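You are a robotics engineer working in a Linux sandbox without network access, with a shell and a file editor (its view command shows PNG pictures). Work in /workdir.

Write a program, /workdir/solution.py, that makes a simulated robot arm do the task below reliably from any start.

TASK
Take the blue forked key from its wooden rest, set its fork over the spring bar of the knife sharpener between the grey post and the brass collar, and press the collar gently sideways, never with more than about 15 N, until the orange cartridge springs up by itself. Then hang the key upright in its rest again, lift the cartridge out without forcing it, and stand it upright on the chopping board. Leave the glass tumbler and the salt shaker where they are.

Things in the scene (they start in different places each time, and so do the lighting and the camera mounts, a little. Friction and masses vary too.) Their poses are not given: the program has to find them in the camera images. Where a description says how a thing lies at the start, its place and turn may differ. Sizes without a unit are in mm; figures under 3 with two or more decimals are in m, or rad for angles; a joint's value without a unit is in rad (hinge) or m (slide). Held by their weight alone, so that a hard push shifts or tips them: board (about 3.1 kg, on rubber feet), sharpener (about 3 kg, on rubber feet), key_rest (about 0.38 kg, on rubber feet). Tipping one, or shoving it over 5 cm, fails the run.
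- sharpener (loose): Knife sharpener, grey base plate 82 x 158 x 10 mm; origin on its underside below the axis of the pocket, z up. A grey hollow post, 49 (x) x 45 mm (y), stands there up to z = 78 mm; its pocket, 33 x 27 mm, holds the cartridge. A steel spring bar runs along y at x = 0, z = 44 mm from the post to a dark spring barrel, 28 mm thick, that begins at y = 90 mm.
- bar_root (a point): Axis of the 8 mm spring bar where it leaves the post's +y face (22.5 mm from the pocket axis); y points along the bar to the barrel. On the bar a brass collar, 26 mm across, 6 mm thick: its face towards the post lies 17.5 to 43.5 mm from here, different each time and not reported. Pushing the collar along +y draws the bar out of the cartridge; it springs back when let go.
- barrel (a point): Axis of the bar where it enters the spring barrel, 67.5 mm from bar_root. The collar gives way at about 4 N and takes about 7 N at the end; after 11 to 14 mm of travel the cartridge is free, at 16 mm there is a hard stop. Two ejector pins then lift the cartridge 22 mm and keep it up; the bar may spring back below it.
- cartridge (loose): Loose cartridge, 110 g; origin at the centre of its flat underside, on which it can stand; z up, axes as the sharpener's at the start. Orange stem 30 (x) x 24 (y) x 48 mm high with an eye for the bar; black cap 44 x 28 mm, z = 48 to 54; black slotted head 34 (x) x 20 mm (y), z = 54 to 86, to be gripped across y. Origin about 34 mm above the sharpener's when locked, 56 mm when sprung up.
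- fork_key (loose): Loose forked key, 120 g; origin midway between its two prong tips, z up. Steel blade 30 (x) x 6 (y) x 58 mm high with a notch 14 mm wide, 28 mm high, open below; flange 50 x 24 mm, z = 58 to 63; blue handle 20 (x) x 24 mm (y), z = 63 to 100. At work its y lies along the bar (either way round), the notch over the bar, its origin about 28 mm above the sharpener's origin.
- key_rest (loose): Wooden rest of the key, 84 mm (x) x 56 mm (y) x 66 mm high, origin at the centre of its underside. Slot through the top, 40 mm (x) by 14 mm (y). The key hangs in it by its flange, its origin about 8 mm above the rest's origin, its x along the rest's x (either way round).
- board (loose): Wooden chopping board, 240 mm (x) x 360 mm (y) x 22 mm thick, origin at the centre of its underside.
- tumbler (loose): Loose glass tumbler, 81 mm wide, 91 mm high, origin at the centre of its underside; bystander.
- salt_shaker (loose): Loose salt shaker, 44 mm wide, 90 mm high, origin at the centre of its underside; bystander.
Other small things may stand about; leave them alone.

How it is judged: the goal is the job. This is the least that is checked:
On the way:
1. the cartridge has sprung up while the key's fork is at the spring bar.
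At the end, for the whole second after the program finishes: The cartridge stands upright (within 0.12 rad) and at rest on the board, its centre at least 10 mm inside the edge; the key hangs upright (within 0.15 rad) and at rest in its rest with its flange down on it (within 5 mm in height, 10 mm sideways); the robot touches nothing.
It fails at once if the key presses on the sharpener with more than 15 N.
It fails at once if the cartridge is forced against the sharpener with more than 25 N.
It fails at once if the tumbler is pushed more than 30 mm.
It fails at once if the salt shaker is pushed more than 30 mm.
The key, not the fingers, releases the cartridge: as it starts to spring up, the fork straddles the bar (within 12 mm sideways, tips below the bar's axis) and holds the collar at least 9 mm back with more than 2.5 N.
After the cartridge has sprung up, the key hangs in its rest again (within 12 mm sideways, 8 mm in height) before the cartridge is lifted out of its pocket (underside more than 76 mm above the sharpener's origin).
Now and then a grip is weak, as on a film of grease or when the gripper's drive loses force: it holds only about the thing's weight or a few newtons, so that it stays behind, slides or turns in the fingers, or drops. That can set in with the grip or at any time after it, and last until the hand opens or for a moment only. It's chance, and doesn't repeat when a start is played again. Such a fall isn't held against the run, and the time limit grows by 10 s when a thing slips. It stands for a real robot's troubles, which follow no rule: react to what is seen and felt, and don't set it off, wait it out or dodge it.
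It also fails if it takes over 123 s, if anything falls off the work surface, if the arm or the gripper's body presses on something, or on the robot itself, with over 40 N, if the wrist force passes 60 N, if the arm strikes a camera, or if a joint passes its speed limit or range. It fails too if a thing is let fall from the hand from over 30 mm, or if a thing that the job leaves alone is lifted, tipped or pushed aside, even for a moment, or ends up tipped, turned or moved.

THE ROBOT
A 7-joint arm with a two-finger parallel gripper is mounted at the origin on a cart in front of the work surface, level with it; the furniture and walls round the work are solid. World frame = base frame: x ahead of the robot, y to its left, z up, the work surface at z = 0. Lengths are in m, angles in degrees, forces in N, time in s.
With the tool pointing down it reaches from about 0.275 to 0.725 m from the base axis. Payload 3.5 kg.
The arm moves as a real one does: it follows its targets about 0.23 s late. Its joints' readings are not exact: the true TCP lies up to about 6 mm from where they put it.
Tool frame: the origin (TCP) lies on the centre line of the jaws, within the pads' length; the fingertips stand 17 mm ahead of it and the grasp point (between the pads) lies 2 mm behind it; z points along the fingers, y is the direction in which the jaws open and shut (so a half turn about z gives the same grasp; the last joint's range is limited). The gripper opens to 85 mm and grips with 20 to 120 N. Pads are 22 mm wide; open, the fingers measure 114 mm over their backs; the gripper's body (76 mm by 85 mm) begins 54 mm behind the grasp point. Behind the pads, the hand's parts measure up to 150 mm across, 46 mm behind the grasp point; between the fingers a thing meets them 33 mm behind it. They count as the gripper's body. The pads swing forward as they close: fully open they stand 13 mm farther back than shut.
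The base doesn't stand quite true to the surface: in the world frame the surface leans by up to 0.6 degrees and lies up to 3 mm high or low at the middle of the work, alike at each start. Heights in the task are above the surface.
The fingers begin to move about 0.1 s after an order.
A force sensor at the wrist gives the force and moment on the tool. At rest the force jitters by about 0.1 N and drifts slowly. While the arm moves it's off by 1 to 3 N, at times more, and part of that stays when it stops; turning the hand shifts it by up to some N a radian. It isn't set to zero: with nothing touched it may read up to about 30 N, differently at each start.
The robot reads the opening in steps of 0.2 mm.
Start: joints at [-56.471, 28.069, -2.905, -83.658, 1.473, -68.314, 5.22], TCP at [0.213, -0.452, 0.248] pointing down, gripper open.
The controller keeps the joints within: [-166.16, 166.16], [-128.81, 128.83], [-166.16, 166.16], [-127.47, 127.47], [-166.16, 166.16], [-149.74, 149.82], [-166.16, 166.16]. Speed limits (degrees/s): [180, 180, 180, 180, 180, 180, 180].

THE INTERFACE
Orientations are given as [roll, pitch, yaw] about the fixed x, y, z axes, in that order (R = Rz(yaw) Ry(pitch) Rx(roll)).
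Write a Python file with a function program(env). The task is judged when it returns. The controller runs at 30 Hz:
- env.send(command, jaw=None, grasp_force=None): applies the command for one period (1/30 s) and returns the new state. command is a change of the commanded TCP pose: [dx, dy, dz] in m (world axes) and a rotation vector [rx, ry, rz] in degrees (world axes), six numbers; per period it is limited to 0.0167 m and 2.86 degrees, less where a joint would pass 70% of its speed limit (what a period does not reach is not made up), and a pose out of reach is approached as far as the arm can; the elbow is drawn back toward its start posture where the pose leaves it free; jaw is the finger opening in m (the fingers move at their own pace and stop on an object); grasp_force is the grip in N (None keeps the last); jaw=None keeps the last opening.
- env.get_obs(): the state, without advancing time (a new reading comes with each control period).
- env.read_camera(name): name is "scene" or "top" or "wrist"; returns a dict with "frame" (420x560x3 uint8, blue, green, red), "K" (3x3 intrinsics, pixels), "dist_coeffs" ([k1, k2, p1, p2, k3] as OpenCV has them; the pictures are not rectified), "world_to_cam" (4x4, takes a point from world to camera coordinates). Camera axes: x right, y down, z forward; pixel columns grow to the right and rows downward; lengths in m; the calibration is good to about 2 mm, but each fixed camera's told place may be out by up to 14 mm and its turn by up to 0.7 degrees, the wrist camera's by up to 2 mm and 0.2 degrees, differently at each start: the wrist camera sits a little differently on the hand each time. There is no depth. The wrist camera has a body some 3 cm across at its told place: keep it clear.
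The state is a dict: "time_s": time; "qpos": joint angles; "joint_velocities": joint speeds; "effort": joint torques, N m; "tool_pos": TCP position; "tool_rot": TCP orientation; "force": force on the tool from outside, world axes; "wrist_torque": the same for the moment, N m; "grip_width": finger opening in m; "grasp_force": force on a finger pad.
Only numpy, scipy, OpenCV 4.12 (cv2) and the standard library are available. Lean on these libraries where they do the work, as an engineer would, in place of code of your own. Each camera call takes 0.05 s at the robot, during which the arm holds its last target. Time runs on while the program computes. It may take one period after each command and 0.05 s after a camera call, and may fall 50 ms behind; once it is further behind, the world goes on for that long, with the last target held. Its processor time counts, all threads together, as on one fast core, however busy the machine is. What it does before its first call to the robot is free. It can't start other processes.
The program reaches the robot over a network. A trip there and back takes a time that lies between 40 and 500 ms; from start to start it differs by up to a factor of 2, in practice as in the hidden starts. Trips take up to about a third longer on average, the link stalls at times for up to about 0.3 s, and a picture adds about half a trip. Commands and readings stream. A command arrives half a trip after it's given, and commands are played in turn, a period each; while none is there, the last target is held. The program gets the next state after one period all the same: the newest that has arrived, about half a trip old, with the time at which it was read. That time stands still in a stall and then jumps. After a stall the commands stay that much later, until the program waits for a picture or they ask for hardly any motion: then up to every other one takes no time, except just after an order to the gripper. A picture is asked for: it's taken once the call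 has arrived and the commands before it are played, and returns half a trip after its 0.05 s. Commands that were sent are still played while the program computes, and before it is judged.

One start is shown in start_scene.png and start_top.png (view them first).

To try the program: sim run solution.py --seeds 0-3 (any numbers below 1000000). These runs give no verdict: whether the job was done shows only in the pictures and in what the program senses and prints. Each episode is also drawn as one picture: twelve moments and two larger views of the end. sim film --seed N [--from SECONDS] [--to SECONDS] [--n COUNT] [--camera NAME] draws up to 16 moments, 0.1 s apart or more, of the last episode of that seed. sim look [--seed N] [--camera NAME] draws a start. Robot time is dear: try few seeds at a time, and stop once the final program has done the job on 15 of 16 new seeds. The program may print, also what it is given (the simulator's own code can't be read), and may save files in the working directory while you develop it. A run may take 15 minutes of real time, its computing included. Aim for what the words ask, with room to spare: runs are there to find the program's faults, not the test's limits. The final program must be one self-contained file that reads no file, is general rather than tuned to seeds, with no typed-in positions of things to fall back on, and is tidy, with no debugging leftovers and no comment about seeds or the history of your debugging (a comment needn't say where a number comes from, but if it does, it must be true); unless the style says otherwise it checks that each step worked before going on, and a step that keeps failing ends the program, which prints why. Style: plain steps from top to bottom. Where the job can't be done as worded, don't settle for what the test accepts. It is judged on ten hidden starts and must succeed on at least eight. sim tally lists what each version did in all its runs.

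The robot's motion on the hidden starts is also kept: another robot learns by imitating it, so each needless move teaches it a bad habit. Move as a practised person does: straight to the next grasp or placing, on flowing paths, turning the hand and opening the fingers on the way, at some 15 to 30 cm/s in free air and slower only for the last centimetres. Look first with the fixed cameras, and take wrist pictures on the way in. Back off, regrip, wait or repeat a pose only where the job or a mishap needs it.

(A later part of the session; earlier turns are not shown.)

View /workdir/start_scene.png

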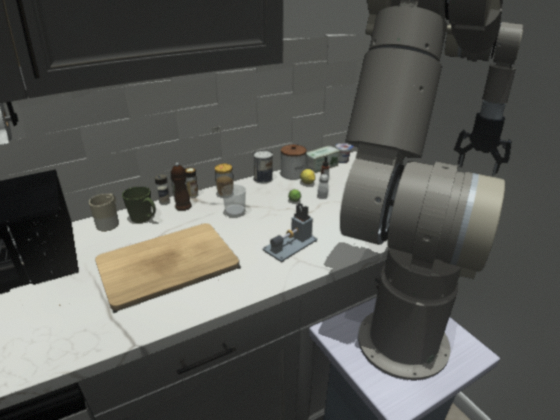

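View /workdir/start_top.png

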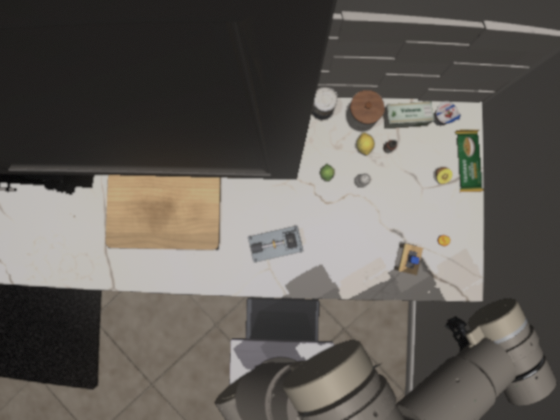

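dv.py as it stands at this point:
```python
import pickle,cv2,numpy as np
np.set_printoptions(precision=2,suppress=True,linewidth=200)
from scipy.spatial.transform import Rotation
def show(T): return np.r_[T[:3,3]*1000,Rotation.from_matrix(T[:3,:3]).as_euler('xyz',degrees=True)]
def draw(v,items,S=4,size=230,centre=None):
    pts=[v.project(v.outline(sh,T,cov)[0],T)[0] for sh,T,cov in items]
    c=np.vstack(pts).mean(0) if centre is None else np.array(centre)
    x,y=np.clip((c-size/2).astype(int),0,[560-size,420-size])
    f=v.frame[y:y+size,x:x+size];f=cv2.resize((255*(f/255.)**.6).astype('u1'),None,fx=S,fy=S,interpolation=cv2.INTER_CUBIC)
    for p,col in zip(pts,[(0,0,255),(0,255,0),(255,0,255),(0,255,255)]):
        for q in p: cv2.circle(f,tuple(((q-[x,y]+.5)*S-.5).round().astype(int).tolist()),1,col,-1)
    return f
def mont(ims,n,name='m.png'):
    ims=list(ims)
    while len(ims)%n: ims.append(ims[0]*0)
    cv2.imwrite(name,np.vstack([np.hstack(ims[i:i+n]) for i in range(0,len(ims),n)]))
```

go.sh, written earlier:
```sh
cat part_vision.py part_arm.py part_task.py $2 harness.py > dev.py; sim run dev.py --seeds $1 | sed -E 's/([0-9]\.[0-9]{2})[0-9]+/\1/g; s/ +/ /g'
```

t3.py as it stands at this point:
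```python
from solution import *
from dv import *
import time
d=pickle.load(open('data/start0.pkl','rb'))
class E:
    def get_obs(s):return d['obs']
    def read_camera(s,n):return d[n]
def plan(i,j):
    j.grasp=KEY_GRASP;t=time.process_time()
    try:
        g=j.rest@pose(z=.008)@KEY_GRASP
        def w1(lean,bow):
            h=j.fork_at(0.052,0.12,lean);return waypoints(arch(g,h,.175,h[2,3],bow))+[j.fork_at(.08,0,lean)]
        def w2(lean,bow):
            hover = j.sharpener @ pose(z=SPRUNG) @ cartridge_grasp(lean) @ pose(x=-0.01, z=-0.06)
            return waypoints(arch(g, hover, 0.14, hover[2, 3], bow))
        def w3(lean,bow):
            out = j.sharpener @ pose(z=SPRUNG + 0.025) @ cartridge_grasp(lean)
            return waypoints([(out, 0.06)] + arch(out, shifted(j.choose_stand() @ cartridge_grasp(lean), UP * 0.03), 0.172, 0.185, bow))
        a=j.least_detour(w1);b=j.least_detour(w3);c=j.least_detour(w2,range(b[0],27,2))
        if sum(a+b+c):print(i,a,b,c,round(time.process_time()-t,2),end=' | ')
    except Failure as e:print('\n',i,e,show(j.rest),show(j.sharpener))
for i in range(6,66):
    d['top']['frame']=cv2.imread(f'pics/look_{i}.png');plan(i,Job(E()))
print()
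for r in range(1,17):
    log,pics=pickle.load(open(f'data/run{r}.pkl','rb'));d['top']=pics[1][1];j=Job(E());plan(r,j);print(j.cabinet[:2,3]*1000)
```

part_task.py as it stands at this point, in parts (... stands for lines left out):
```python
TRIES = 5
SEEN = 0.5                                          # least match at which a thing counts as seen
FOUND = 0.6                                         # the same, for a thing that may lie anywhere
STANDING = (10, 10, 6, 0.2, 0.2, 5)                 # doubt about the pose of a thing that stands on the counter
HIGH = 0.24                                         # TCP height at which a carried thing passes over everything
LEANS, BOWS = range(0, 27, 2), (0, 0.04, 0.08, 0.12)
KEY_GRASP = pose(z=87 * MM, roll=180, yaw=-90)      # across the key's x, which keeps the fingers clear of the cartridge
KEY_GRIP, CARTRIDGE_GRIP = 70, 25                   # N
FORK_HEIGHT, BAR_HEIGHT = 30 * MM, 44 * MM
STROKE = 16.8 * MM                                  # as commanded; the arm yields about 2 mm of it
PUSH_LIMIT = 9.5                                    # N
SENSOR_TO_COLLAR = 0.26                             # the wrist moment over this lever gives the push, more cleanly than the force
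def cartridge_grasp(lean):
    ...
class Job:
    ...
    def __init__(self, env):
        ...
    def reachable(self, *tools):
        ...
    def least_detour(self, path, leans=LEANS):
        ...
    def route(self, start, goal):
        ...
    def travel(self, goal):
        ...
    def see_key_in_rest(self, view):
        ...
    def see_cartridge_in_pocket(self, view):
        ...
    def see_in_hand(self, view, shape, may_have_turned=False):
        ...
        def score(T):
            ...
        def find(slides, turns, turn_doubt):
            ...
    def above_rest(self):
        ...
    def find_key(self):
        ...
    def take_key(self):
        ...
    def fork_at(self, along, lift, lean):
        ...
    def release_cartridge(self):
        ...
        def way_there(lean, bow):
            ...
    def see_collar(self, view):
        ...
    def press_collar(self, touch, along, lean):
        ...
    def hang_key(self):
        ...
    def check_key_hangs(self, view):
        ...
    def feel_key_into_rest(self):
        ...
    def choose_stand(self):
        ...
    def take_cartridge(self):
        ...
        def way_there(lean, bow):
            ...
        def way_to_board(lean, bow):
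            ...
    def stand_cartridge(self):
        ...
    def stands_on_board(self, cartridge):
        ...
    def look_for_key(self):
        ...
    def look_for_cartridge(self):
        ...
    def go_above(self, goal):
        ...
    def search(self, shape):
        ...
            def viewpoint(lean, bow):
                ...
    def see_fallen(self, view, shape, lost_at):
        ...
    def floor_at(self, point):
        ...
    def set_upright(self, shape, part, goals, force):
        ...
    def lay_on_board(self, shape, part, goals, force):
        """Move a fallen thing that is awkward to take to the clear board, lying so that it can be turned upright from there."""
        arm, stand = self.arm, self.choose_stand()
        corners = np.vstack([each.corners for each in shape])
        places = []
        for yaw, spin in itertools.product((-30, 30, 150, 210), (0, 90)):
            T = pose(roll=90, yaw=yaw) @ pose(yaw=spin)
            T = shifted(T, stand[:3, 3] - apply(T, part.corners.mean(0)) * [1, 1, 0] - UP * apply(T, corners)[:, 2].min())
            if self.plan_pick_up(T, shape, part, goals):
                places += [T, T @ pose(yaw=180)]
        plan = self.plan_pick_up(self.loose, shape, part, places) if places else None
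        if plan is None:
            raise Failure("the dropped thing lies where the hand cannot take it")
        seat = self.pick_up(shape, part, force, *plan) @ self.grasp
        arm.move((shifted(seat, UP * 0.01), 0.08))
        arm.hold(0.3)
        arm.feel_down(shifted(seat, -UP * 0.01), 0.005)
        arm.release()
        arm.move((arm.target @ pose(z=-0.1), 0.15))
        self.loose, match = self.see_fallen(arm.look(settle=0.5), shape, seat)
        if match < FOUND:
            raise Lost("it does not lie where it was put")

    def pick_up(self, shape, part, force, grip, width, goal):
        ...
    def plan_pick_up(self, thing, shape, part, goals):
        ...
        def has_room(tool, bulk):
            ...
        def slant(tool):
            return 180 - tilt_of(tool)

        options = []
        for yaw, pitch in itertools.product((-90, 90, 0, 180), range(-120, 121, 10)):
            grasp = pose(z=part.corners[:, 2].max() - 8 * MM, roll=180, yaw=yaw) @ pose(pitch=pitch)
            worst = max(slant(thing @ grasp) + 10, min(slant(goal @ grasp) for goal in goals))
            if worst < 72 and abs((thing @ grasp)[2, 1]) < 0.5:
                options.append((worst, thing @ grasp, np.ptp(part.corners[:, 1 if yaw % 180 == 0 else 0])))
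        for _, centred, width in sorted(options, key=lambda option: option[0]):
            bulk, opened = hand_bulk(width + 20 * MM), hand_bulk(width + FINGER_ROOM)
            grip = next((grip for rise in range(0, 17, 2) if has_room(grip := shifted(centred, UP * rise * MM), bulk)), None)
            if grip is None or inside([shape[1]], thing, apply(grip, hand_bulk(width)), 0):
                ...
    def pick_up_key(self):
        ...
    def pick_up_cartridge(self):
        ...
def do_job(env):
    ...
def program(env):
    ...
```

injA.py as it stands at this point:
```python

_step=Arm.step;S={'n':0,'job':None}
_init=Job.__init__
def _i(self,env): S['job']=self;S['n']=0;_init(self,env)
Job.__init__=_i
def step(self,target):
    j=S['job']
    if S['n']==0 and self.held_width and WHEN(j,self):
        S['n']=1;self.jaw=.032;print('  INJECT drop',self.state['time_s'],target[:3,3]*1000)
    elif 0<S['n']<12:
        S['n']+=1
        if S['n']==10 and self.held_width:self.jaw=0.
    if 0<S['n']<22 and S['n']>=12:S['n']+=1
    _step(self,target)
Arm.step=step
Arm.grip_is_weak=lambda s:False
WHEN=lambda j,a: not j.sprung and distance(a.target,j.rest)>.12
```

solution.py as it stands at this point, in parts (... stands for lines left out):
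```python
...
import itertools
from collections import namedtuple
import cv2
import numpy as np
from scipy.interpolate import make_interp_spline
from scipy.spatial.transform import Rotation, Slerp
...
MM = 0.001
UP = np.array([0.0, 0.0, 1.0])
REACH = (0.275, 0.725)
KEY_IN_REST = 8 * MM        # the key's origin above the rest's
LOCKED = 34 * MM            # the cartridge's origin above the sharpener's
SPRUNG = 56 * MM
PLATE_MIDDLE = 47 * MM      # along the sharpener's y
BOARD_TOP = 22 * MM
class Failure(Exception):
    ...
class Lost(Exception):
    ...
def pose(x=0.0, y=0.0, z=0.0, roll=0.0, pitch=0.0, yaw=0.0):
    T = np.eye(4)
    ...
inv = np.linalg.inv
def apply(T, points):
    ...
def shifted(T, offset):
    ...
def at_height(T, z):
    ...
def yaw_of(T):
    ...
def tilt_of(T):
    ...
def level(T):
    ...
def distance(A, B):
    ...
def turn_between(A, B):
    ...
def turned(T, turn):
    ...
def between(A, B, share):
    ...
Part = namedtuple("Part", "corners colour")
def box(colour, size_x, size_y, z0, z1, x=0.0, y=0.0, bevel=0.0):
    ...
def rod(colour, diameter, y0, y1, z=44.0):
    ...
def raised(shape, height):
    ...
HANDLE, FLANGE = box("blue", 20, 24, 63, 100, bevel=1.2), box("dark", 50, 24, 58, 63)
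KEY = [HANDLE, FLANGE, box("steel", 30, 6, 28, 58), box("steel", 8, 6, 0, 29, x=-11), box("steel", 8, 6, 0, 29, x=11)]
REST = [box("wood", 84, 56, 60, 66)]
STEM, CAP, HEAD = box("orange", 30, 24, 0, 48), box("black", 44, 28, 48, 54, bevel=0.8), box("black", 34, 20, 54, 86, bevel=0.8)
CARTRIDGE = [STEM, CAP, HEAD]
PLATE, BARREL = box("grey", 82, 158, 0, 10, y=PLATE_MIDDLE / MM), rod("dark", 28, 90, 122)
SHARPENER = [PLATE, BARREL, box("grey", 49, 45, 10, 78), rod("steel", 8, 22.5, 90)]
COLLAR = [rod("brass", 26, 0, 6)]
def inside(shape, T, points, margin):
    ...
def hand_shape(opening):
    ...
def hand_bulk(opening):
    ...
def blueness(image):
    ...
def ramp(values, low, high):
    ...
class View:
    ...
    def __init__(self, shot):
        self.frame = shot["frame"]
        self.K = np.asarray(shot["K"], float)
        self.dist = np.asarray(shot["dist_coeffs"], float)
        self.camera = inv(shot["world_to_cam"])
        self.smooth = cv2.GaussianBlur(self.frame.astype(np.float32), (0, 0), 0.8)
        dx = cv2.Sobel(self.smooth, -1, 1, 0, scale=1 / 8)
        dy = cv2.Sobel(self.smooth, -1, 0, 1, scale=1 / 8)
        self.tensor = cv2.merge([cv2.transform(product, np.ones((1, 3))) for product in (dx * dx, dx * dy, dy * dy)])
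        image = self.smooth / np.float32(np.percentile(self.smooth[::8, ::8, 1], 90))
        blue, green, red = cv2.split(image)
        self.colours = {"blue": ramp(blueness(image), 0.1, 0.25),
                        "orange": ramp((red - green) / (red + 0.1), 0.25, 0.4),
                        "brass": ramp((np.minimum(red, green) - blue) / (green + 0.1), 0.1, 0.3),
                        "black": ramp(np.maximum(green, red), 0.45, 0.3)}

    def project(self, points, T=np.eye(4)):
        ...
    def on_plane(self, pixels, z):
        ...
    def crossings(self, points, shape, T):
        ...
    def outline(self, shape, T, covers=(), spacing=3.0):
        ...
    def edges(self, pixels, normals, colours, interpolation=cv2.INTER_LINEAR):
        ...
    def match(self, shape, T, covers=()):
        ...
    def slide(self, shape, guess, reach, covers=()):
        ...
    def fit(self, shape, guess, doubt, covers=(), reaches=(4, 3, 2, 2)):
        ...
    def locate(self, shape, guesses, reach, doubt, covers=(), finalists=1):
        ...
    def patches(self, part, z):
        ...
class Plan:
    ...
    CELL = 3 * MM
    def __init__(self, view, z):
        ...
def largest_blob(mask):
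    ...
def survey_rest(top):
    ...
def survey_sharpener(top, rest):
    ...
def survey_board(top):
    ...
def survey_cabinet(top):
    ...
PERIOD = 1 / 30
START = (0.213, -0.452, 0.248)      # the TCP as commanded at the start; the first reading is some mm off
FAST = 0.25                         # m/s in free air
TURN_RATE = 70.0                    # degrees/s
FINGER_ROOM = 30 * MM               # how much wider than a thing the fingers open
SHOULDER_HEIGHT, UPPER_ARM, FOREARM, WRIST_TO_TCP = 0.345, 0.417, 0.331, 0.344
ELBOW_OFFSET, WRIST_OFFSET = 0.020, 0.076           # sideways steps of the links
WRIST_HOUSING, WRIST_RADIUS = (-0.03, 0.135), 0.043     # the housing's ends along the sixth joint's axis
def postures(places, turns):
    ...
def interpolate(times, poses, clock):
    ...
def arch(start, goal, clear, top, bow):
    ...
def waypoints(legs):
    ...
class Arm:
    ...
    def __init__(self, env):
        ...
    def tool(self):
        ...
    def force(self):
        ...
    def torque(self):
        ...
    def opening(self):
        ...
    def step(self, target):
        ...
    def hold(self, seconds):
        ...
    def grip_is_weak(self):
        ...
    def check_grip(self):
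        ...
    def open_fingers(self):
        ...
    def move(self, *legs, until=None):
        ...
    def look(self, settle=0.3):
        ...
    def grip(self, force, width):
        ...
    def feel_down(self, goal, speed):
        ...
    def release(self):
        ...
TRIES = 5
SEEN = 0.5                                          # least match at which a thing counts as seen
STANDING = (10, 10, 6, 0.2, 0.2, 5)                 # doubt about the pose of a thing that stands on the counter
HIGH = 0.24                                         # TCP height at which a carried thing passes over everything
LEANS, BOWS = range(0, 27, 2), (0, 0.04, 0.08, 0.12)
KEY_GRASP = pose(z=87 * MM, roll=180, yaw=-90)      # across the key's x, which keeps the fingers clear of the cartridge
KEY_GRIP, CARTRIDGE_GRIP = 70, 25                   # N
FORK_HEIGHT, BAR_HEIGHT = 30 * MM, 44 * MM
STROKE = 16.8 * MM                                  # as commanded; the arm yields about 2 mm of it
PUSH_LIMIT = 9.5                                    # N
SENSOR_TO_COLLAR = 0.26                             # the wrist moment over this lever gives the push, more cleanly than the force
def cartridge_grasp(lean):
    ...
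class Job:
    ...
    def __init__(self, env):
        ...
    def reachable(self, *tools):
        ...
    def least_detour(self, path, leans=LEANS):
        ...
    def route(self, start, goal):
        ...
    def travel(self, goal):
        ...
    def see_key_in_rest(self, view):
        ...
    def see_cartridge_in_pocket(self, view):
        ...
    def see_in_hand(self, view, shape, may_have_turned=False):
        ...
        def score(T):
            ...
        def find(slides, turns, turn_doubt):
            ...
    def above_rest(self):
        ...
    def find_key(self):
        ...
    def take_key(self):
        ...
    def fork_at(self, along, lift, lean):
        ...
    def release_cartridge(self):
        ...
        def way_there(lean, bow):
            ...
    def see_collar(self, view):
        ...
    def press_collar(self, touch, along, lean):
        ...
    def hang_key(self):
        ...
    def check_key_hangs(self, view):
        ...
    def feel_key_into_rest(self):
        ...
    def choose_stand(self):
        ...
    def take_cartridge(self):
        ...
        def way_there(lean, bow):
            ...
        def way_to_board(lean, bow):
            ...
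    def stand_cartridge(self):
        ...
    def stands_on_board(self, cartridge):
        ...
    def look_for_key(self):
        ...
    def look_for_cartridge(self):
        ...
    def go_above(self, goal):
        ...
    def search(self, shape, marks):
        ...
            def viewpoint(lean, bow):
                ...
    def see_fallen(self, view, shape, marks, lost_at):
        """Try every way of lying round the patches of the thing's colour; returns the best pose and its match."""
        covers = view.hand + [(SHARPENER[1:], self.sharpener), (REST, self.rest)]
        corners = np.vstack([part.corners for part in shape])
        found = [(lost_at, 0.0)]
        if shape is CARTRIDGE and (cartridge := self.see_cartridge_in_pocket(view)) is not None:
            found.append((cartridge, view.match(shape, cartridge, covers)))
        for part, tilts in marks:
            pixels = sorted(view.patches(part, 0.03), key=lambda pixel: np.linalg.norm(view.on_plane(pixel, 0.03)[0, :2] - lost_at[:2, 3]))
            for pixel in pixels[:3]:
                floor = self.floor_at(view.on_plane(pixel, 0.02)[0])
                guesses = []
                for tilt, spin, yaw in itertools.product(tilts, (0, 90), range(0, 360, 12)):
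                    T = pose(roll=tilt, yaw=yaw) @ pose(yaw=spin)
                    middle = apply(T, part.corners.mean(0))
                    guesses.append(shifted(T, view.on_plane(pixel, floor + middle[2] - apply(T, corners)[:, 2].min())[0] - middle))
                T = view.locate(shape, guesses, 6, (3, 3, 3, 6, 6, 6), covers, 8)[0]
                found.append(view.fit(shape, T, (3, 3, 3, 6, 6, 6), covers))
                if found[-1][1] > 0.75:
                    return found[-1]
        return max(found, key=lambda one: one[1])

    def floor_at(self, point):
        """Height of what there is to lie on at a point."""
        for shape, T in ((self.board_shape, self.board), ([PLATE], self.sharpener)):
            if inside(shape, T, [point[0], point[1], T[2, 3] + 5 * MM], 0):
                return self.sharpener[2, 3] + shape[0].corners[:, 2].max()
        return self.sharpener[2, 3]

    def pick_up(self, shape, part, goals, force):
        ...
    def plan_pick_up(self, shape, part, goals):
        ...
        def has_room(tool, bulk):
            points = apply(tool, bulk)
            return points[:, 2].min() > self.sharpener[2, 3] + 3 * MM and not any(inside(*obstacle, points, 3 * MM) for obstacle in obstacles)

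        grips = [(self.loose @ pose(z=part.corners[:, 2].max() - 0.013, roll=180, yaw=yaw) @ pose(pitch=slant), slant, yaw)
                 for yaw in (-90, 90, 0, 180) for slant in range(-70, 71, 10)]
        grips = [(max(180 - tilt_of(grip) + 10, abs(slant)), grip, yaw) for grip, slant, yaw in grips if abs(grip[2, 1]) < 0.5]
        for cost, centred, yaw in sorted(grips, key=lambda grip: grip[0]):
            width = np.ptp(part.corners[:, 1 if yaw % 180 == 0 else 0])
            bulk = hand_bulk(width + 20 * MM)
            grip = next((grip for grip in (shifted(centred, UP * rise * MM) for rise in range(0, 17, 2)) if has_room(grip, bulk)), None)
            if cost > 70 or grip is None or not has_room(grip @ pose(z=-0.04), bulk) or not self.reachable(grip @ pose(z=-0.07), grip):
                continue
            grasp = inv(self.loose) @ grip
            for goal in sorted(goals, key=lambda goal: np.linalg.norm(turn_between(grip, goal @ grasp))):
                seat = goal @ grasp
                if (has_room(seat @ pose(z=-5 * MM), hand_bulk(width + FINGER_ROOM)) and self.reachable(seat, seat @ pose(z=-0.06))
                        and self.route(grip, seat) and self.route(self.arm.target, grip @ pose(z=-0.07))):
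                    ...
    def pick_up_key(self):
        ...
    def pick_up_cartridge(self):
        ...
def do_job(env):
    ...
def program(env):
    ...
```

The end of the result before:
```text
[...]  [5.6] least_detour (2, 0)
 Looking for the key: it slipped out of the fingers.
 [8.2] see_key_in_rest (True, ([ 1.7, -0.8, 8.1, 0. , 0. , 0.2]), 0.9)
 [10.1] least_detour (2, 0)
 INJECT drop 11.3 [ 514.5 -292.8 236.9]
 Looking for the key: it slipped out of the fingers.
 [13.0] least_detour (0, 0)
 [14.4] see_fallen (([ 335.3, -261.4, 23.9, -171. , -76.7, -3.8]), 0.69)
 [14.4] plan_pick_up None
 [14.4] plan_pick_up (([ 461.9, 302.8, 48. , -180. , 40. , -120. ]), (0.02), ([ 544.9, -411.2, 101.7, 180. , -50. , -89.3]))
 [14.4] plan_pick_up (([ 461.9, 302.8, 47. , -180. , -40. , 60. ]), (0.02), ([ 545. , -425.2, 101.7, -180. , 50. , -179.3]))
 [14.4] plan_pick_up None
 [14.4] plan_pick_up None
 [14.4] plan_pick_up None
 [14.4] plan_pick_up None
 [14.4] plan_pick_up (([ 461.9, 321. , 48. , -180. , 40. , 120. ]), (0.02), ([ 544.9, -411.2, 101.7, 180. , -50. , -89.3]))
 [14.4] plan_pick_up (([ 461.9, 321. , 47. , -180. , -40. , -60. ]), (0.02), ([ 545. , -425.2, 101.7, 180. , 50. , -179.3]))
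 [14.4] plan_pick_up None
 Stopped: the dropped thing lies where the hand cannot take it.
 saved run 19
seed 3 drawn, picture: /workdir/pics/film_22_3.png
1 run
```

```bash
cd /workdir; python3 -c "
from dv import *
log,pics=pickle.load(open('data/run19.pkl','rb'))
for c,o,j in log[::3]:
  if 5.2<o['time_s']<7.3 or 11.2<o['time_s']<12.6: print(round(o['time_s'],2),(c+[.213,-.452,.248])*1000,o['tool_pos']*1000,o['force'],round(o['grip_width']*1000,1),round(o['grasp_force'],1),j)
cv2.imwrite('m.png',cv2.resize(pics[-1][1]['frame'],None,fx=2,fy=2))
"
```

View /workdir/m.png

```text
5.28 [ 543.44 -424.09   94.88] [ 542.75 -425.49   96.26] [ 8.76 -0.59  0.21] 50.0 0.0 None
5.38 [ 543.44 -424.09   94.88] [ 543.12 -424.81   95.54] [ 8.74 -0.68 -0.08] 46.5 0.0 None
5.47 [ 543.44 -424.09   94.88] [ 543.15 -424.62   95.11] [ 8.64 -0.7  -0.02] 31.7 0.0 None
5.57 [ 543.44 -424.09   94.88] [ 543.  -424.7   95. ] [7.48 0.64 6.35] 19.1 69.8 None
5.67 [ 543.44 -424.09   94.99] [ 543.21 -424.87   95.05] [ 8.31 -0.3   4.09] 19.1 69.0 None
5.78 [ 543.44 -424.09   99.24] [ 543.26 -424.91   94.92] [ 8.39 -0.21  7.56] 19.1 69.9 None
5.88 [ 543.44 -424.09  112.99] [ 543.25 -424.63   94.21] [ 9.53 -0.65  0.79] 19.9 6.8 None
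5.99 [ 543.44 -424.09  130.88] [ 543.04 -423.95   93.64] [ 8.97 -0.57 -0.12] 19.9 3.0 None
6.08 [ 543.44 -424.09  148.88] [ 543.06 -424.18   94.2 ] [ 8.62 -0.51 -0.25] 19.9 2.9 None
6.17 [ 543.24 -423.2   167.25] [ 543.18 -424.49   95.33] [ 8.64 -1.04 -0.17] 19.9 2.8 None
6.24 [ 541.98 -417.59  187.62] [ 542.39 -423.63   97.6 ] [ 8.45 -0.5  -0.47] 19.9 2.6 None
6.38 [ 539.71 -407.57  209.79] [ 542.36 -423.65  113.75] [ 8.33 -0.29 -0.69] 19.9 1.9 None
6.46 [ 536.81 -394.75  228.71] [ 543.05 -424.72  126.71] [ 8.55 -1.13  0.03] 19.9 2.8 None
6.57 [ 532.35 -375.03  236.34] [ 543.51 -424.76  145.43] [ 8.72 -0.44  0.31] 5.6 0.0 None
6.69 [ 532.59 -375.77  234.9 ] [ 542.67 -422.52  167.87] [ 9.    0.07 -0.45] 0.0 0.0 None
6.8 [ 533.87 -379.82  227.08] [ 539.76 -418.27  190.18] [ 8.12 -1.35 -0.67] 0.0 0.0 None
6.89 [ 535.95 -386.4   214.36] [ 539.9  -409.98  210.4 ] [ 9.15 -1.52  0.12] 0.0 0.0 None
6.97 [ 538.11 -393.22  201.18] [ 538.69 -399.95  223.45] [ 9.51 -0.53  0.81] 0.0 0.0 None
7.08 [ 540.26 -400.04  188.  ] [ 535.67 -385.33  235.24] [8.89 0.42 1.59] 14.6 0.0 None
7.19 [ 542.2  -406.16  176.15] [ 534.54 -381.84  234.31] [ 8.58 -0.44  0.95] 30.7 0.0 None
7.28 [ 543.12 -409.06  170.56] [ 535.3  -382.96  228.1 ] [ 8.72 -0.8   1.42] 44.5 0.0 None
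11.23 [ 520.11 -317.17  236.88] [ 540.85 -418.65  191.06] [ 7.44 -1.03 -0.69] 19.1 68.5 None
11.37 [ 514.48 -292.81  236.88] [ 540.87 -404.81  218.78] [ 9.03 -0.11  0.69] 19.1 68.5 0.032
11.49 [ 508.86 -268.45  236.88] [ 536.45 -389.63  231.56] [ 8.03 -1.94 -0.56] 19.1 68.5 None
11.57 [ 503.24 -244.09  236.88] [ 533.36 -374.33  235.3 ] [ 8.57 -1.05 -0.24] 19.1 68.5 None
11.68 [ 497.62 -219.73  236.88] [ 528.93 -351.8   237.79] [ 8.71 -1.25 -0.66] 19.1 68.5 0.0
11.78 [ 492.   -195.37  236.88] [ 523.45 -326.33  239.31] [ 8.03 -0.81 -0.13] 21.6 0.0 None
11.88 [ 486.38 -171.01  236.88] [ 518.17 -302.31  240.12] [ 9.8  -0.62  0.64] 31.9 0.0 None
11.98 [ 481.3  -148.98  236.88] [ 512.66 -277.97  240.38] [ 8.89 -0.12 -0.33] 32.0 0.0 None
12.08 [ 478.82 -138.26  236.88] [ 507.12 -253.58  240.55] [ 8.52 -0.62  0.12] 29.5 0.0 None
12.18 [ 478.55 -137.06  236.88] [ 501.57 -229.18  240.69] [ 8.16 -1.22  0.52] 14.9 0.0 None
12.27 [ 478.55 -137.06  236.88] [ 496.96 -208.83  240.78] [ 8.44 -0.44  0.67] 2.5 0.0 None
12.38 [ 478.55 -137.06  236.88] [ 490.58 -180.58  240.94] [8.52 0.23 0.15] 0.0 0.0 None
12.47 [ 478.55 -137.06  236.88] [ 486.53 -162.73  241.16] [ 8.19  0.17 -0.07] 0.0 0.0 None
```

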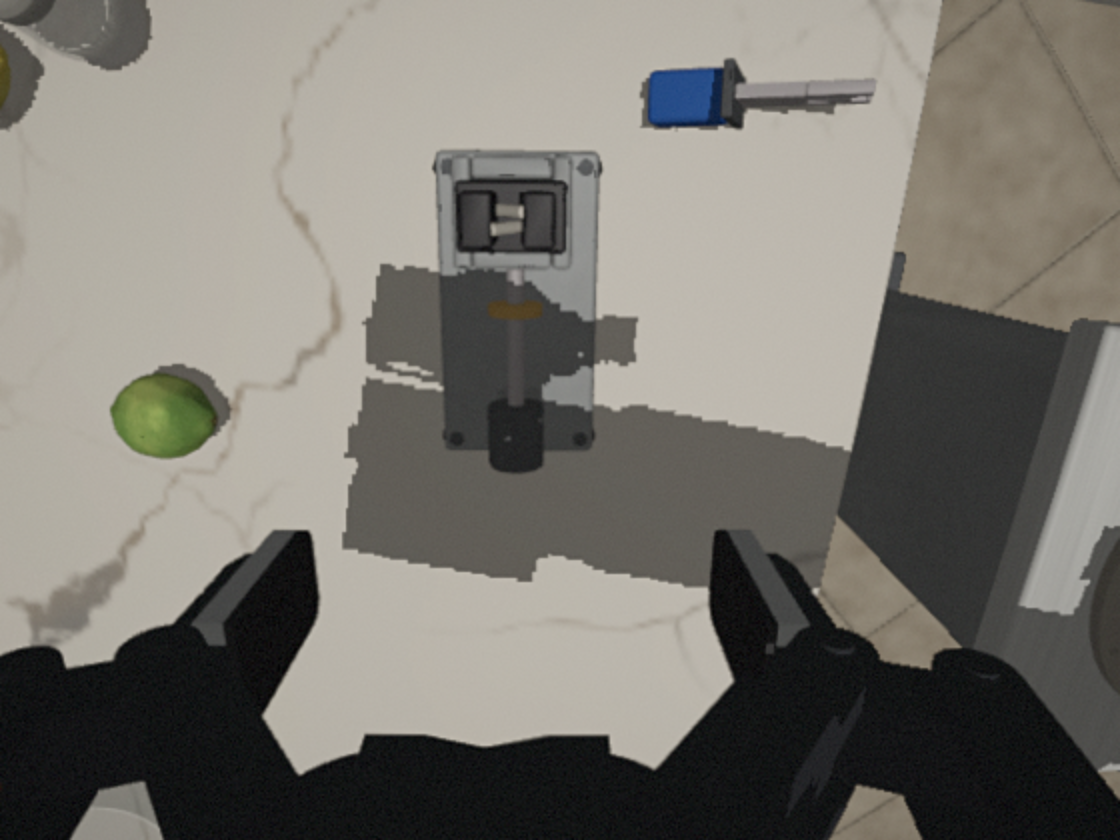

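```bash
cd /workdir; python3 - <<'E'
s=open('part_task.py').read()
a=s.index("        corners = np.vstack([part.corners for part in shape])\n        found");b=s.index("    def floor_at")
s=s[:a]+'''        corners, doubt = np.vstack([part.corners for part in shape]), (3, 3, 3, 6, 6, 6)

        def laid(T, part, pixel):
            """T moved so that the part's middle lies on the ray through the pixel, and the thing on the floor."""
            middle = apply(T, part.corners.mean(0))
            return shifted(T, view.on_plane(pixel, floor + middle[2] - apply(T, corners)[:, 2].min())[0] - middle)

        found = [(lost_at, 0.0)]
        if shape is CARTRIDGE and (cartridge := self.see_cartridge_in_pocket(view)) is not None:
            found.append((cartridge, view.match(shape, cartridge, covers)))
        for part, tilts in [(HANDLE, (110, 90, 78, 60, 40, 20))] if shape is KEY else [(STEM, (100, 90, 80, 60)), (HEAD, (0,))]:
            pixels = sorted(view.patches(part, 0.03), key=lambda pixel: np.linalg.norm(view.on_plane(pixel, 0.03)[0, :2] - lost_at[:2, 3]))
            for pixel in pixels[:3]:
                if found[-1][1] > 0.8:
                    break
                floor = self.floor_at(view.on_plane(pixel, 0.02)[0])
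                guesses = [laid(pose(roll=tilt, yaw=yaw) @ pose(yaw=spin), part, pixel)
                           for tilt, spin, yaw in itertools.product(tilts, (0, 90), range(0, 360, 12))]
                T = view.locate(shape, guesses, 6, doubt, covers, 10)[0]
                for _ in range(2):
                    T, match = view.fit(shape, T, doubt, covers)
                    T = laid(T, part, view.project(part.corners.mean(0)[None], T)[0])
                found.append((T, match))
        return max(found, key=lambda one: one[1])

'''+s[b:]
open('part_task.py','w').write(s)
E
cat part_vision.py part_arm.py part_task.py > solution.py
cat > t5.py <<'E'
import sys,time
from solution import *
from dv import *
ims=[]
for r in map(int,sys.argv[1:]):
    log,pics=pickle.load(open(f'data/run{r}.pkl','rb'))
    class E:
        def get_obs(s):return log[0][1]
        def read_camera(s,n):return pics[1 if n=='top' else 0][1]
    j=Job(E());M=j.arm.camera_mount
    def V(i):
        v=View(pics[i][1]);v.tool=v.camera@inv(M);v.hand=[(hand_shape(pics[i][2]['grip_width']),v.tool)];return v
    v=V(2);rest=v.locate(REST + raised([HANDLE, FLANGE], KEY_IN_REST), [j.rest], 60, STANDING, v.hand)[0]
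    e=(rest-j.rest)[:3,3]*[1,1,0];j.sharpener,j.board,j.cabinet=(shifted(T,e) for T in(j.sharpener,j.board,j.cabinet));j.rest=level(rest);j.see_key_in_rest(v)
    v=V(-1);j.arm.target=v.tool;t=time.process_time();T,q=j.see_fallen(v,KEY,v.tool);print(show(T),tilt_of(T),q,time.process_time()-t)
    ims.append(draw(v,[(KEY,T,v.hand)]))
    goals=[j.key_seat,j.key_seat@pose(yaw=180)];p=j.plan_pick_up(T,KEY,HANDLE,goals);print(p and show(p[0]))
    j.loose=T
    def pu(shape,part,force,grip,w,goal):print('relocate',show(grip),show(goal@inv(T)@grip),time.process_time()-t);raise Lost
    j.pick_up=pu
    try:j.lay_on_board(KEY,HANDLE,goals,50)
    except (Lost,Failure) as e:print(e)
mont(ims,2)
E
python3 t5.py 17 19
```

View /workdir/m.png

```text
[ 545.56 -323.21   15.89   92.05    2.43 -170.89] 92.04799981307849 0.8558879494667053 1.517407386
None
relocate [ 531.14 -232.41   24.6  -177.54    7.94  -80.55] [ 462.49  320.89   45.98 -180.     10.    -60.  ] 2.8442257559999997

[ 337.36 -258.16   45.44 -179.13  -69.61    3.52] 110.386912298741 0.842086911201477 1.5658427499999998
None
the dropped thing lies where the hand cannot take it
```

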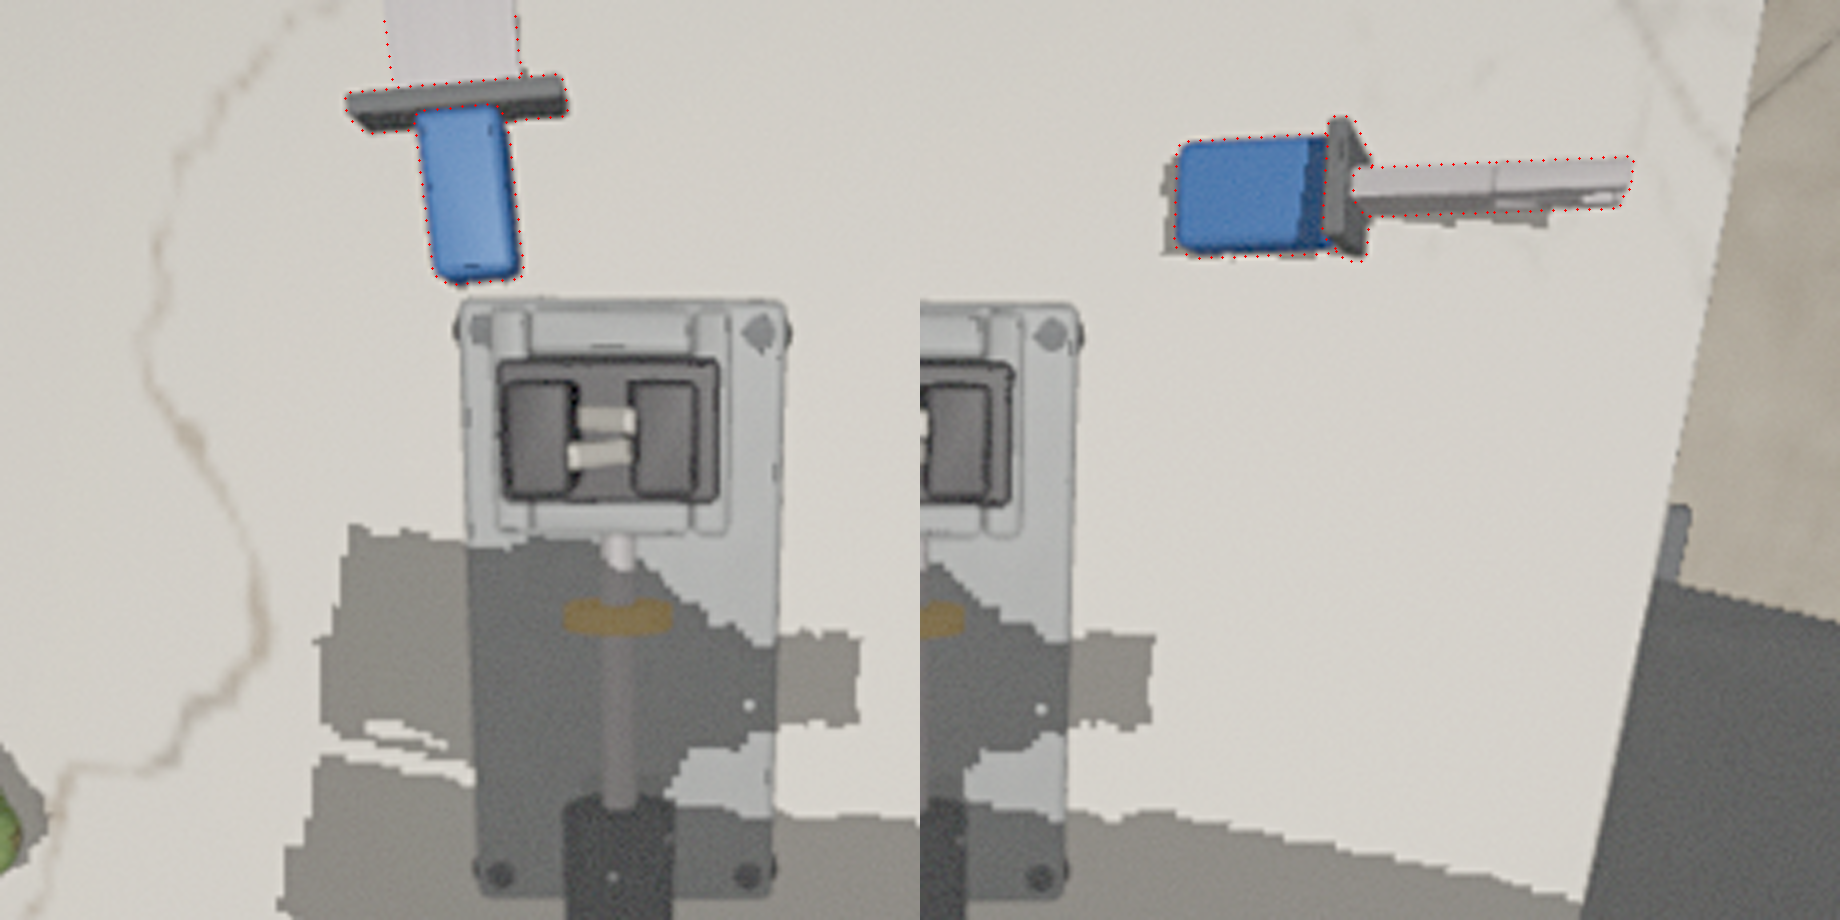

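```bash
cd /workdir; sed -i 's/ramp(np.maximum(green, red), 0.45, 0.3)/ramp(np.maximum(green, red), 0.65, 0.4)/' part_vision.py; cat part_vision.py part_arm.py part_task.py > solution.py; python3 - <<'E'
s=open('solution.py').read()
s=s.replace("            if grip is None or inside","            print(_,show(centred),grip is not None and (inside([shape[1]], thing, apply(grip, hand_bulk(width)), 0),has_room(grip @ pose(z=-0.04), bulk),bool(self.route(self.arm.target, grip @ pose(z=-0.07))))) if thing is self.loose else 0\n            if grip is None or inside")
s=s.replace("                seat = goal @ grasp\n","                seat = goal @ grasp\n                if thing is self.loose and slant(seat)<72:print('    ',show(seat),has_room(shifted(seat, UP * 2 * MM), opened), self.reachable(seat, seat @ pose(z=-0.06)),bool(self.route(grip, seat)))\n")
open('sol2.py','w').write('from dv import show\n'+s)
E
sed 's/from solution/from sol2/' t5.py > t6.py; python3 t6.py 19 | head -40
```

```text
[ 337.36 -258.16   45.44 -179.13  -69.61    3.52] 110.386912298741 0.842086911201477 1.6662833149999998
None
19.999999999999915 [ 423.33 -251.47   13.39  179.7    -0.39 -175.66] (False, True, True)
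     [ 463.25  318.56   54.5  -180.     20.    -60.  ] True False False
     [ 463.32  305.2    54.5  -180.     20.     60.  ] True False False
19.999999999999915 [ 423.33 -251.47   13.39 -179.7     0.39    4.34] (False, True, True)
     [463.25 318.56  54.5  180.   -20.   120.  ] True False False
     [ 463.32  305.2    54.5   180.    -20.   -120.  ] True False False
20.39158165193905 [ 423.33 -251.47   13.39  179.69  -10.39 -175.61] False
20.39158165193905 [ 423.33 -251.47   13.39 -179.69   10.39    4.39] False
29.99999999999997 [ 423.33 -251.47   13.39  179.69    9.61 -175.72] (False, True, True)
     [ 463.59  317.95   56.37 -180.     30.    -60.  ] True False False
     [ 463.68  305.8    56.37 -180.     30.     60.  ] True False False
29.99999999999997 [ 423.33 -251.47   13.39 -179.69   -9.61    4.28] (False, True, True)
     [463.59 317.95  56.37 180.   -30.   120.  ] True False False
     [ 463.68  305.8    56.37  180.    -30.   -120.  ] True False False
30.389366631607402 [ 423.33 -251.47   13.39  179.68  -20.39 -175.55] False
30.389366631607402 [ 423.33 -251.47   13.39 -179.68   20.39    4.45] False
40.388576916575886 [ 423.33 -251.47   13.39  179.65  -30.39 -175.49] False
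40.388576916575886 [ 423.33 -251.47   13.39 -179.65   30.39    4.51] False
50.388152310294345 [ 423.33 -251.47   13.39  179.6   -40.39 -175.41] False
50.388152310294345 [ 423.33 -251.47   13.39 -179.6    40.39    4.59] False
60.38787349883094 [ 423.33 -251.47   13.39  179.52  -50.39 -175.3 ] False
60.38787349883094 [ 423.33 -251.47   13.39 -179.52   50.39    4.7 ] False
70.3876656991758 [ 423.33 -251.47   13.39  179.39  -60.39 -175.13] False
70.3876656991758 [ 423.33 -251.47   13.39 -179.39   60.39    4.87] False
the dropped thing lies where the hand cannot take it
```

```bash
cd /workdir; python3 - <<'E'
s=open('part_task.py').read()
s=s.replace('''        for yaw, spin in itertools.product((-30, 30, 150, 210), (0, 90)):
            T = pose(roll=90, yaw=yaw)''','''        for yaw, (tilt, spin) in itertools.product((-45, 0, 45, 135, 180, 225), ((90, 0), (90, 90), (110, 90))):
            T = pose(roll=tilt, yaw=yaw)''')
s=s.replace('''            found.append((cartridge, view.match(shape, cartridge, covers)))
''','''            found.append((cartridge, view.match(shape, cartridge, covers)))
        elif shape is CARTRIDGE and self.stand is not None:
            found.append(view.locate(shape, [self.stand], 30, STANDING, covers))
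''')
open('part_task.py','w').write(s)
E
cat part_vision.py part_arm.py part_task.py > solution.py; python3 t5.py 17 19; sed -i 's/^Arm.grip_is_weak=.*/_w=Arm.grip_is_weak\nArm.grip_is_weak=lambda s:S["n"] not in range(1,22) and _w(s)/' inj_base.py
(cat inj_base.py; echo "WHEN=lambda j,a: not j.sprung and distance(a.target,j.rest)>.12") > injA.py; sh go.sh 3,4 injA.py | grep -v "plan_pick_up None"
```

```text
[ 545.56 -323.21   15.89   92.05    2.43 -170.89] 92.04799981307849 0.8558879494667053 1.3124228109999998
None
the dropped thing lies where the hand cannot take it
[ 337.36 -258.16   45.44 -179.13  -69.61    3.52] 110.386912298741 0.842086911201477 1.8677670420000005
None
relocate [ 423.33 -251.47   21.39  179.7    -0.39 -175.66] [ 467.1   319.62   54.5  -180.     20.    -90.  ] 6.24840648

seed 3: ran (100.92 s, 8.3 s of it while the program computed)
 peaks (forces smoothed over 0.04 s; joint_speed as a share of its limit): {'wrist_N': 21.46, 'joint_speed': 0.45}
 printed:
 [4.1] see_key_in_rest (True, ([ 0.2, 0.2, 6.6, 0. , 0. , -0. ]), 0.9)
 [6.2] least_detour (2, 0)
 INJECT drop 7.4 [ 514. -294.1 236.9]
 The grip on the key is not sound: hanging it up to take it anew.
 Looking for the key: it slipped out of the fingers.
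 [8.3] least_detour (0, 0)
 [9.9] see_fallen (([ 316.9, -203.1, 12. , 90. , -0.1, 69.9]), 0.84)
 [9.9] plan_pick_up (([459.6, 304.5, 47. , 180. , -20. , 45. ]), (0.02), ([ 543.5, -424.1, 99.9, 180. , 70. , -179.4]))
 [9.9] plan_pick_up (([467.1, 301.5, 47. , 180. , -30. , 90. ]), (0.02), ([ 543.5, -424.1, 99.9, -180. , 60. , -179.4]))
 [9.9] plan_pick_up (([ 467.1, 322.5, 47. , -180. , -30. , -90. ]), (0.02), ([ 543.5, -424.1, 99.9, -180. , 60. , -179.4]))
 [9.9] plan_pick_up (([ 459.6, 319.4, 48. , -180. , 40. , 135. ]), (0.02), ([ 543.4, -410.1, 99.9, 180. , -50. , -89.4]))
 [9.9] plan_pick_up (([ 459.6, 319.4, 47. , -180. , -40. , -45. ]), (0.02), ([ 543.5, -424.1, 99.9, -180. , 50. , -179.4]))
 [9.9] plan_pick_up (([ 460.1, 319. , 45.6, -180. , -50. , -45. ]), (0.02), ([ 534.1, -424.2, 96.5, 180. , 60. , -179.4]))
 [9.9] plan_pick_up (([ 403.3, -234.7, 22.1, -179.9, -0. , -20.1]), (0.02), ([ 459.6, 319.4, 44. , -180. , 0. , 135. ]))
 [30.5] see_fallen (([ 523.4, 255.1, 38.8, 92.7, 0.7, -135. ]), 0.88)
 [30.5] plan_pick_up (([458.5, 320.2, 48.4, 179.1, 42.7, 134.3]), (0.02), ([ 543.2, -410.1, 99.2, 180. , -50. , -89.4]))
 [44.0] see_in_hand (False, ([-0.2, -6.7, -4.8, -1.3, 0. , 0. ]), [0.75, 0.81])
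 [57.3] see_key_in_rest (False, ([ 0.2, 0.2, 6.6, 0. , 0. , -0. ]), 0.91)
 [57.3] least_detour (0, 0)
 [59.2] see_fallen (([ 555.5, -391.5, 1.7, 20.4, -2.6, -0.8]), 0.78)
 [59.2] plan_pick_up (([ 551.1, -423.5, 91.9, -177.4, 0.4, -90.8]), (0.02), ([ 543.7, -422.7, 103.6, 180. , -20. , -89.4]))
 [68.3] see_in_hand (False, ([ 0.2, 6.6, 7. , -0. , 0. , -0. ]), [0.58, 0.56])
 [88.6] see_key_in_rest (False, ([ 0.2, 0.2, 6.6, 0. , 0. , -0. ]), 0.24)
 [88.6] least_detour (0, 0)
 [90.5] see_fallen (([ 548.6, -372.1, 7. , 84.1, -2.4, -0. ]), 0.55)
 [90.5] least_detour (0, 0)
 [93.8] see_fallen (([ 543.2, -409.2, 170.7, 180. , -0.1, -89.4]), 0.0)
 [93.8] least_detour (0, 0)
 [96.6] see_fallen (([ 549. , -375.1, 3.2, 69.1, 1.5, -0.7]), 0.62)
 [96.6] plan_pick_up (([459.6, 304.5, 47. , 180. , -20. , 45. ]), (0.02), ([ 543.5, -424.1, 99.9, 180. , 70. , -179.4]))
 [96.6] plan_pick_up (([467.1, 301.5, 47. , 180. , -30. , 90. ]), (0.02), ([ 543.5, -424.1, 99.9, -180. , 60. , -179.4]))
 [96.6] plan_pick_up (([ 467.1, 322.5, 47. , -180. , -30. , -90. ]), (0.02), ([ 543.5, -424.1, 99.9, -180. , 60. , -179.4]))
 [96.6] plan_pick_up (([ 459.6, 319.4, 48. , -180. , 40. , 135. ]), (0.02), ([ 543.4, -410.1, 99.9, 180. , -50. , -89.4]))
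 [96.6] plan_pick_up (([ 459.6, 319.4, 47. , -180. , -40. , -45. ]), (0.02), ([ 543.5, -424.1, 99.9, -180. , 50. , -179.4]))
 [96.6] plan_pick_up (([ 460.1, 319. , 45.6, -180. , -50. , -45. ]), (0.02), ([ 534.1, -424.2, 96.5, 180. , 60. , -179.4]))
 Stopped: the dropped thing lies where the hand cannot take it.
 saved run 21
seed 4: ran (77.68 s, 2.59 s of it while the program computed)
 peaks (forces smoothed over 0.04 s; joint_speed as a share of its limit): {'wrist_N': 22.93, 'joint_speed': 0.44}
 printed:
 [3.5] see_key_in_rest (True, ([ 0.3, -0. , 7.1, 0. , 0. , -0.2]), 0.88)
 [5.9] least_detour (8, 0)
 The grip gave way while the key was still in its slot: taking it anew.
 [7.5] see_key_in_rest (True, ([ 0.7, 1.5, 5.7, 0. , 0. , -0.7]), 0.9)
 [8.8] least_detour (8, 0)
 INJECT drop 10.01 [ 492.2 -279.2 235.1]
 The grip on the key is not sound: hanging it up to take it anew.
 Looking for the key: it slipped out of the fingers.
 [10.9] least_detour (0, 0)
 [12.6] see_fallen (([ 409.8, -302.8, 14.6, 91.3, -2.2, 177.9]), 0.7)
 [12.6] plan_pick_up (([ 413. , -210.9, 26.5, -176.4, 51.3, 90.7]), (0.02), ([ 470. , -395.6, 97.8, -180. , -40. , -91.9]))
 [27.9] see_in_hand (False, ([ 0.5, -5.1, -6. , -0.3, 0. , 0. ]), [0.76, 0.78])
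 [41.7] see_key_in_rest (True, ([ 0.8, 1.3, 6. , 0. , 0. , -3.2]), 0.9)
 [43.6] least_detour (8, 0)
 The grip on the key is not sound: hanging it up to take it anew.
 [45.8] see_in_hand (True, ([ 0. , 0.7, -1.8, 0. , 0. , -0. ]), [0.84, 0.84])
 [48.4] see_key_in_rest (True, ([ 0.8, 0.5, 6.3, 0. , 0. , -3.1]), 0.91)
 [49.7] least_detour (8, 0)
 [52.5] see_in_hand (True, ([ 0. , 1.1, -1.1, -0. , 0. , -0. ]), [0.82, 0.84])
 [52.5] see_collar (47.9, ([ 523.6, -189.6, 0.1, 0. , 0. , -22. ]), [0.71, 0.62])
 [57.6] see_in_hand (True, ([-0. , -0.3, 0.5, 0. , 0. , 0. ]), [0.82, 0.82])
 [57.6] see_cartridge_in_pocket (([-1.1, -2.5, 54.7, -0.7, -0.3, 0.3]), 0.89)
 [61.2] see_in_hand (True, ([ 0. , 0.2, -0.4, -0. , 0. , 0. ]), [0.87, 0.85])
 [63.8] see_key_in_rest (True, ([ 1.5, 0.6, 6.3, 0. , 0. , -3.2]), 0.91)
 The cartridge has sprung up and the key hangs in its rest.
 [63.8] least_detour (8, 0)
 [63.8] least_detour (8, 0)
 [66.3] see_cartridge_in_pocket (([ 0.3, -1.5, 56. , 0.2, -0.7, -0.3]), 0.94)
 [71.5] see_in_hand (True, ([-3.1, -0. , -0.7, 0. , 0. , -0. ]), [0.61, 0.61])
 [76.0] stand_cartridge (([-2.4, -1.4, -2.4, 0.2, -0.2, 0.3]), 0.96)
 The cartridge stands on the board.
 saved run 20
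seed 3 drawn, picture: /workdir/pics/film_24_3.png
seed 4 drawn, picture: /workdir/pics/film_24_4.png
2 run
```

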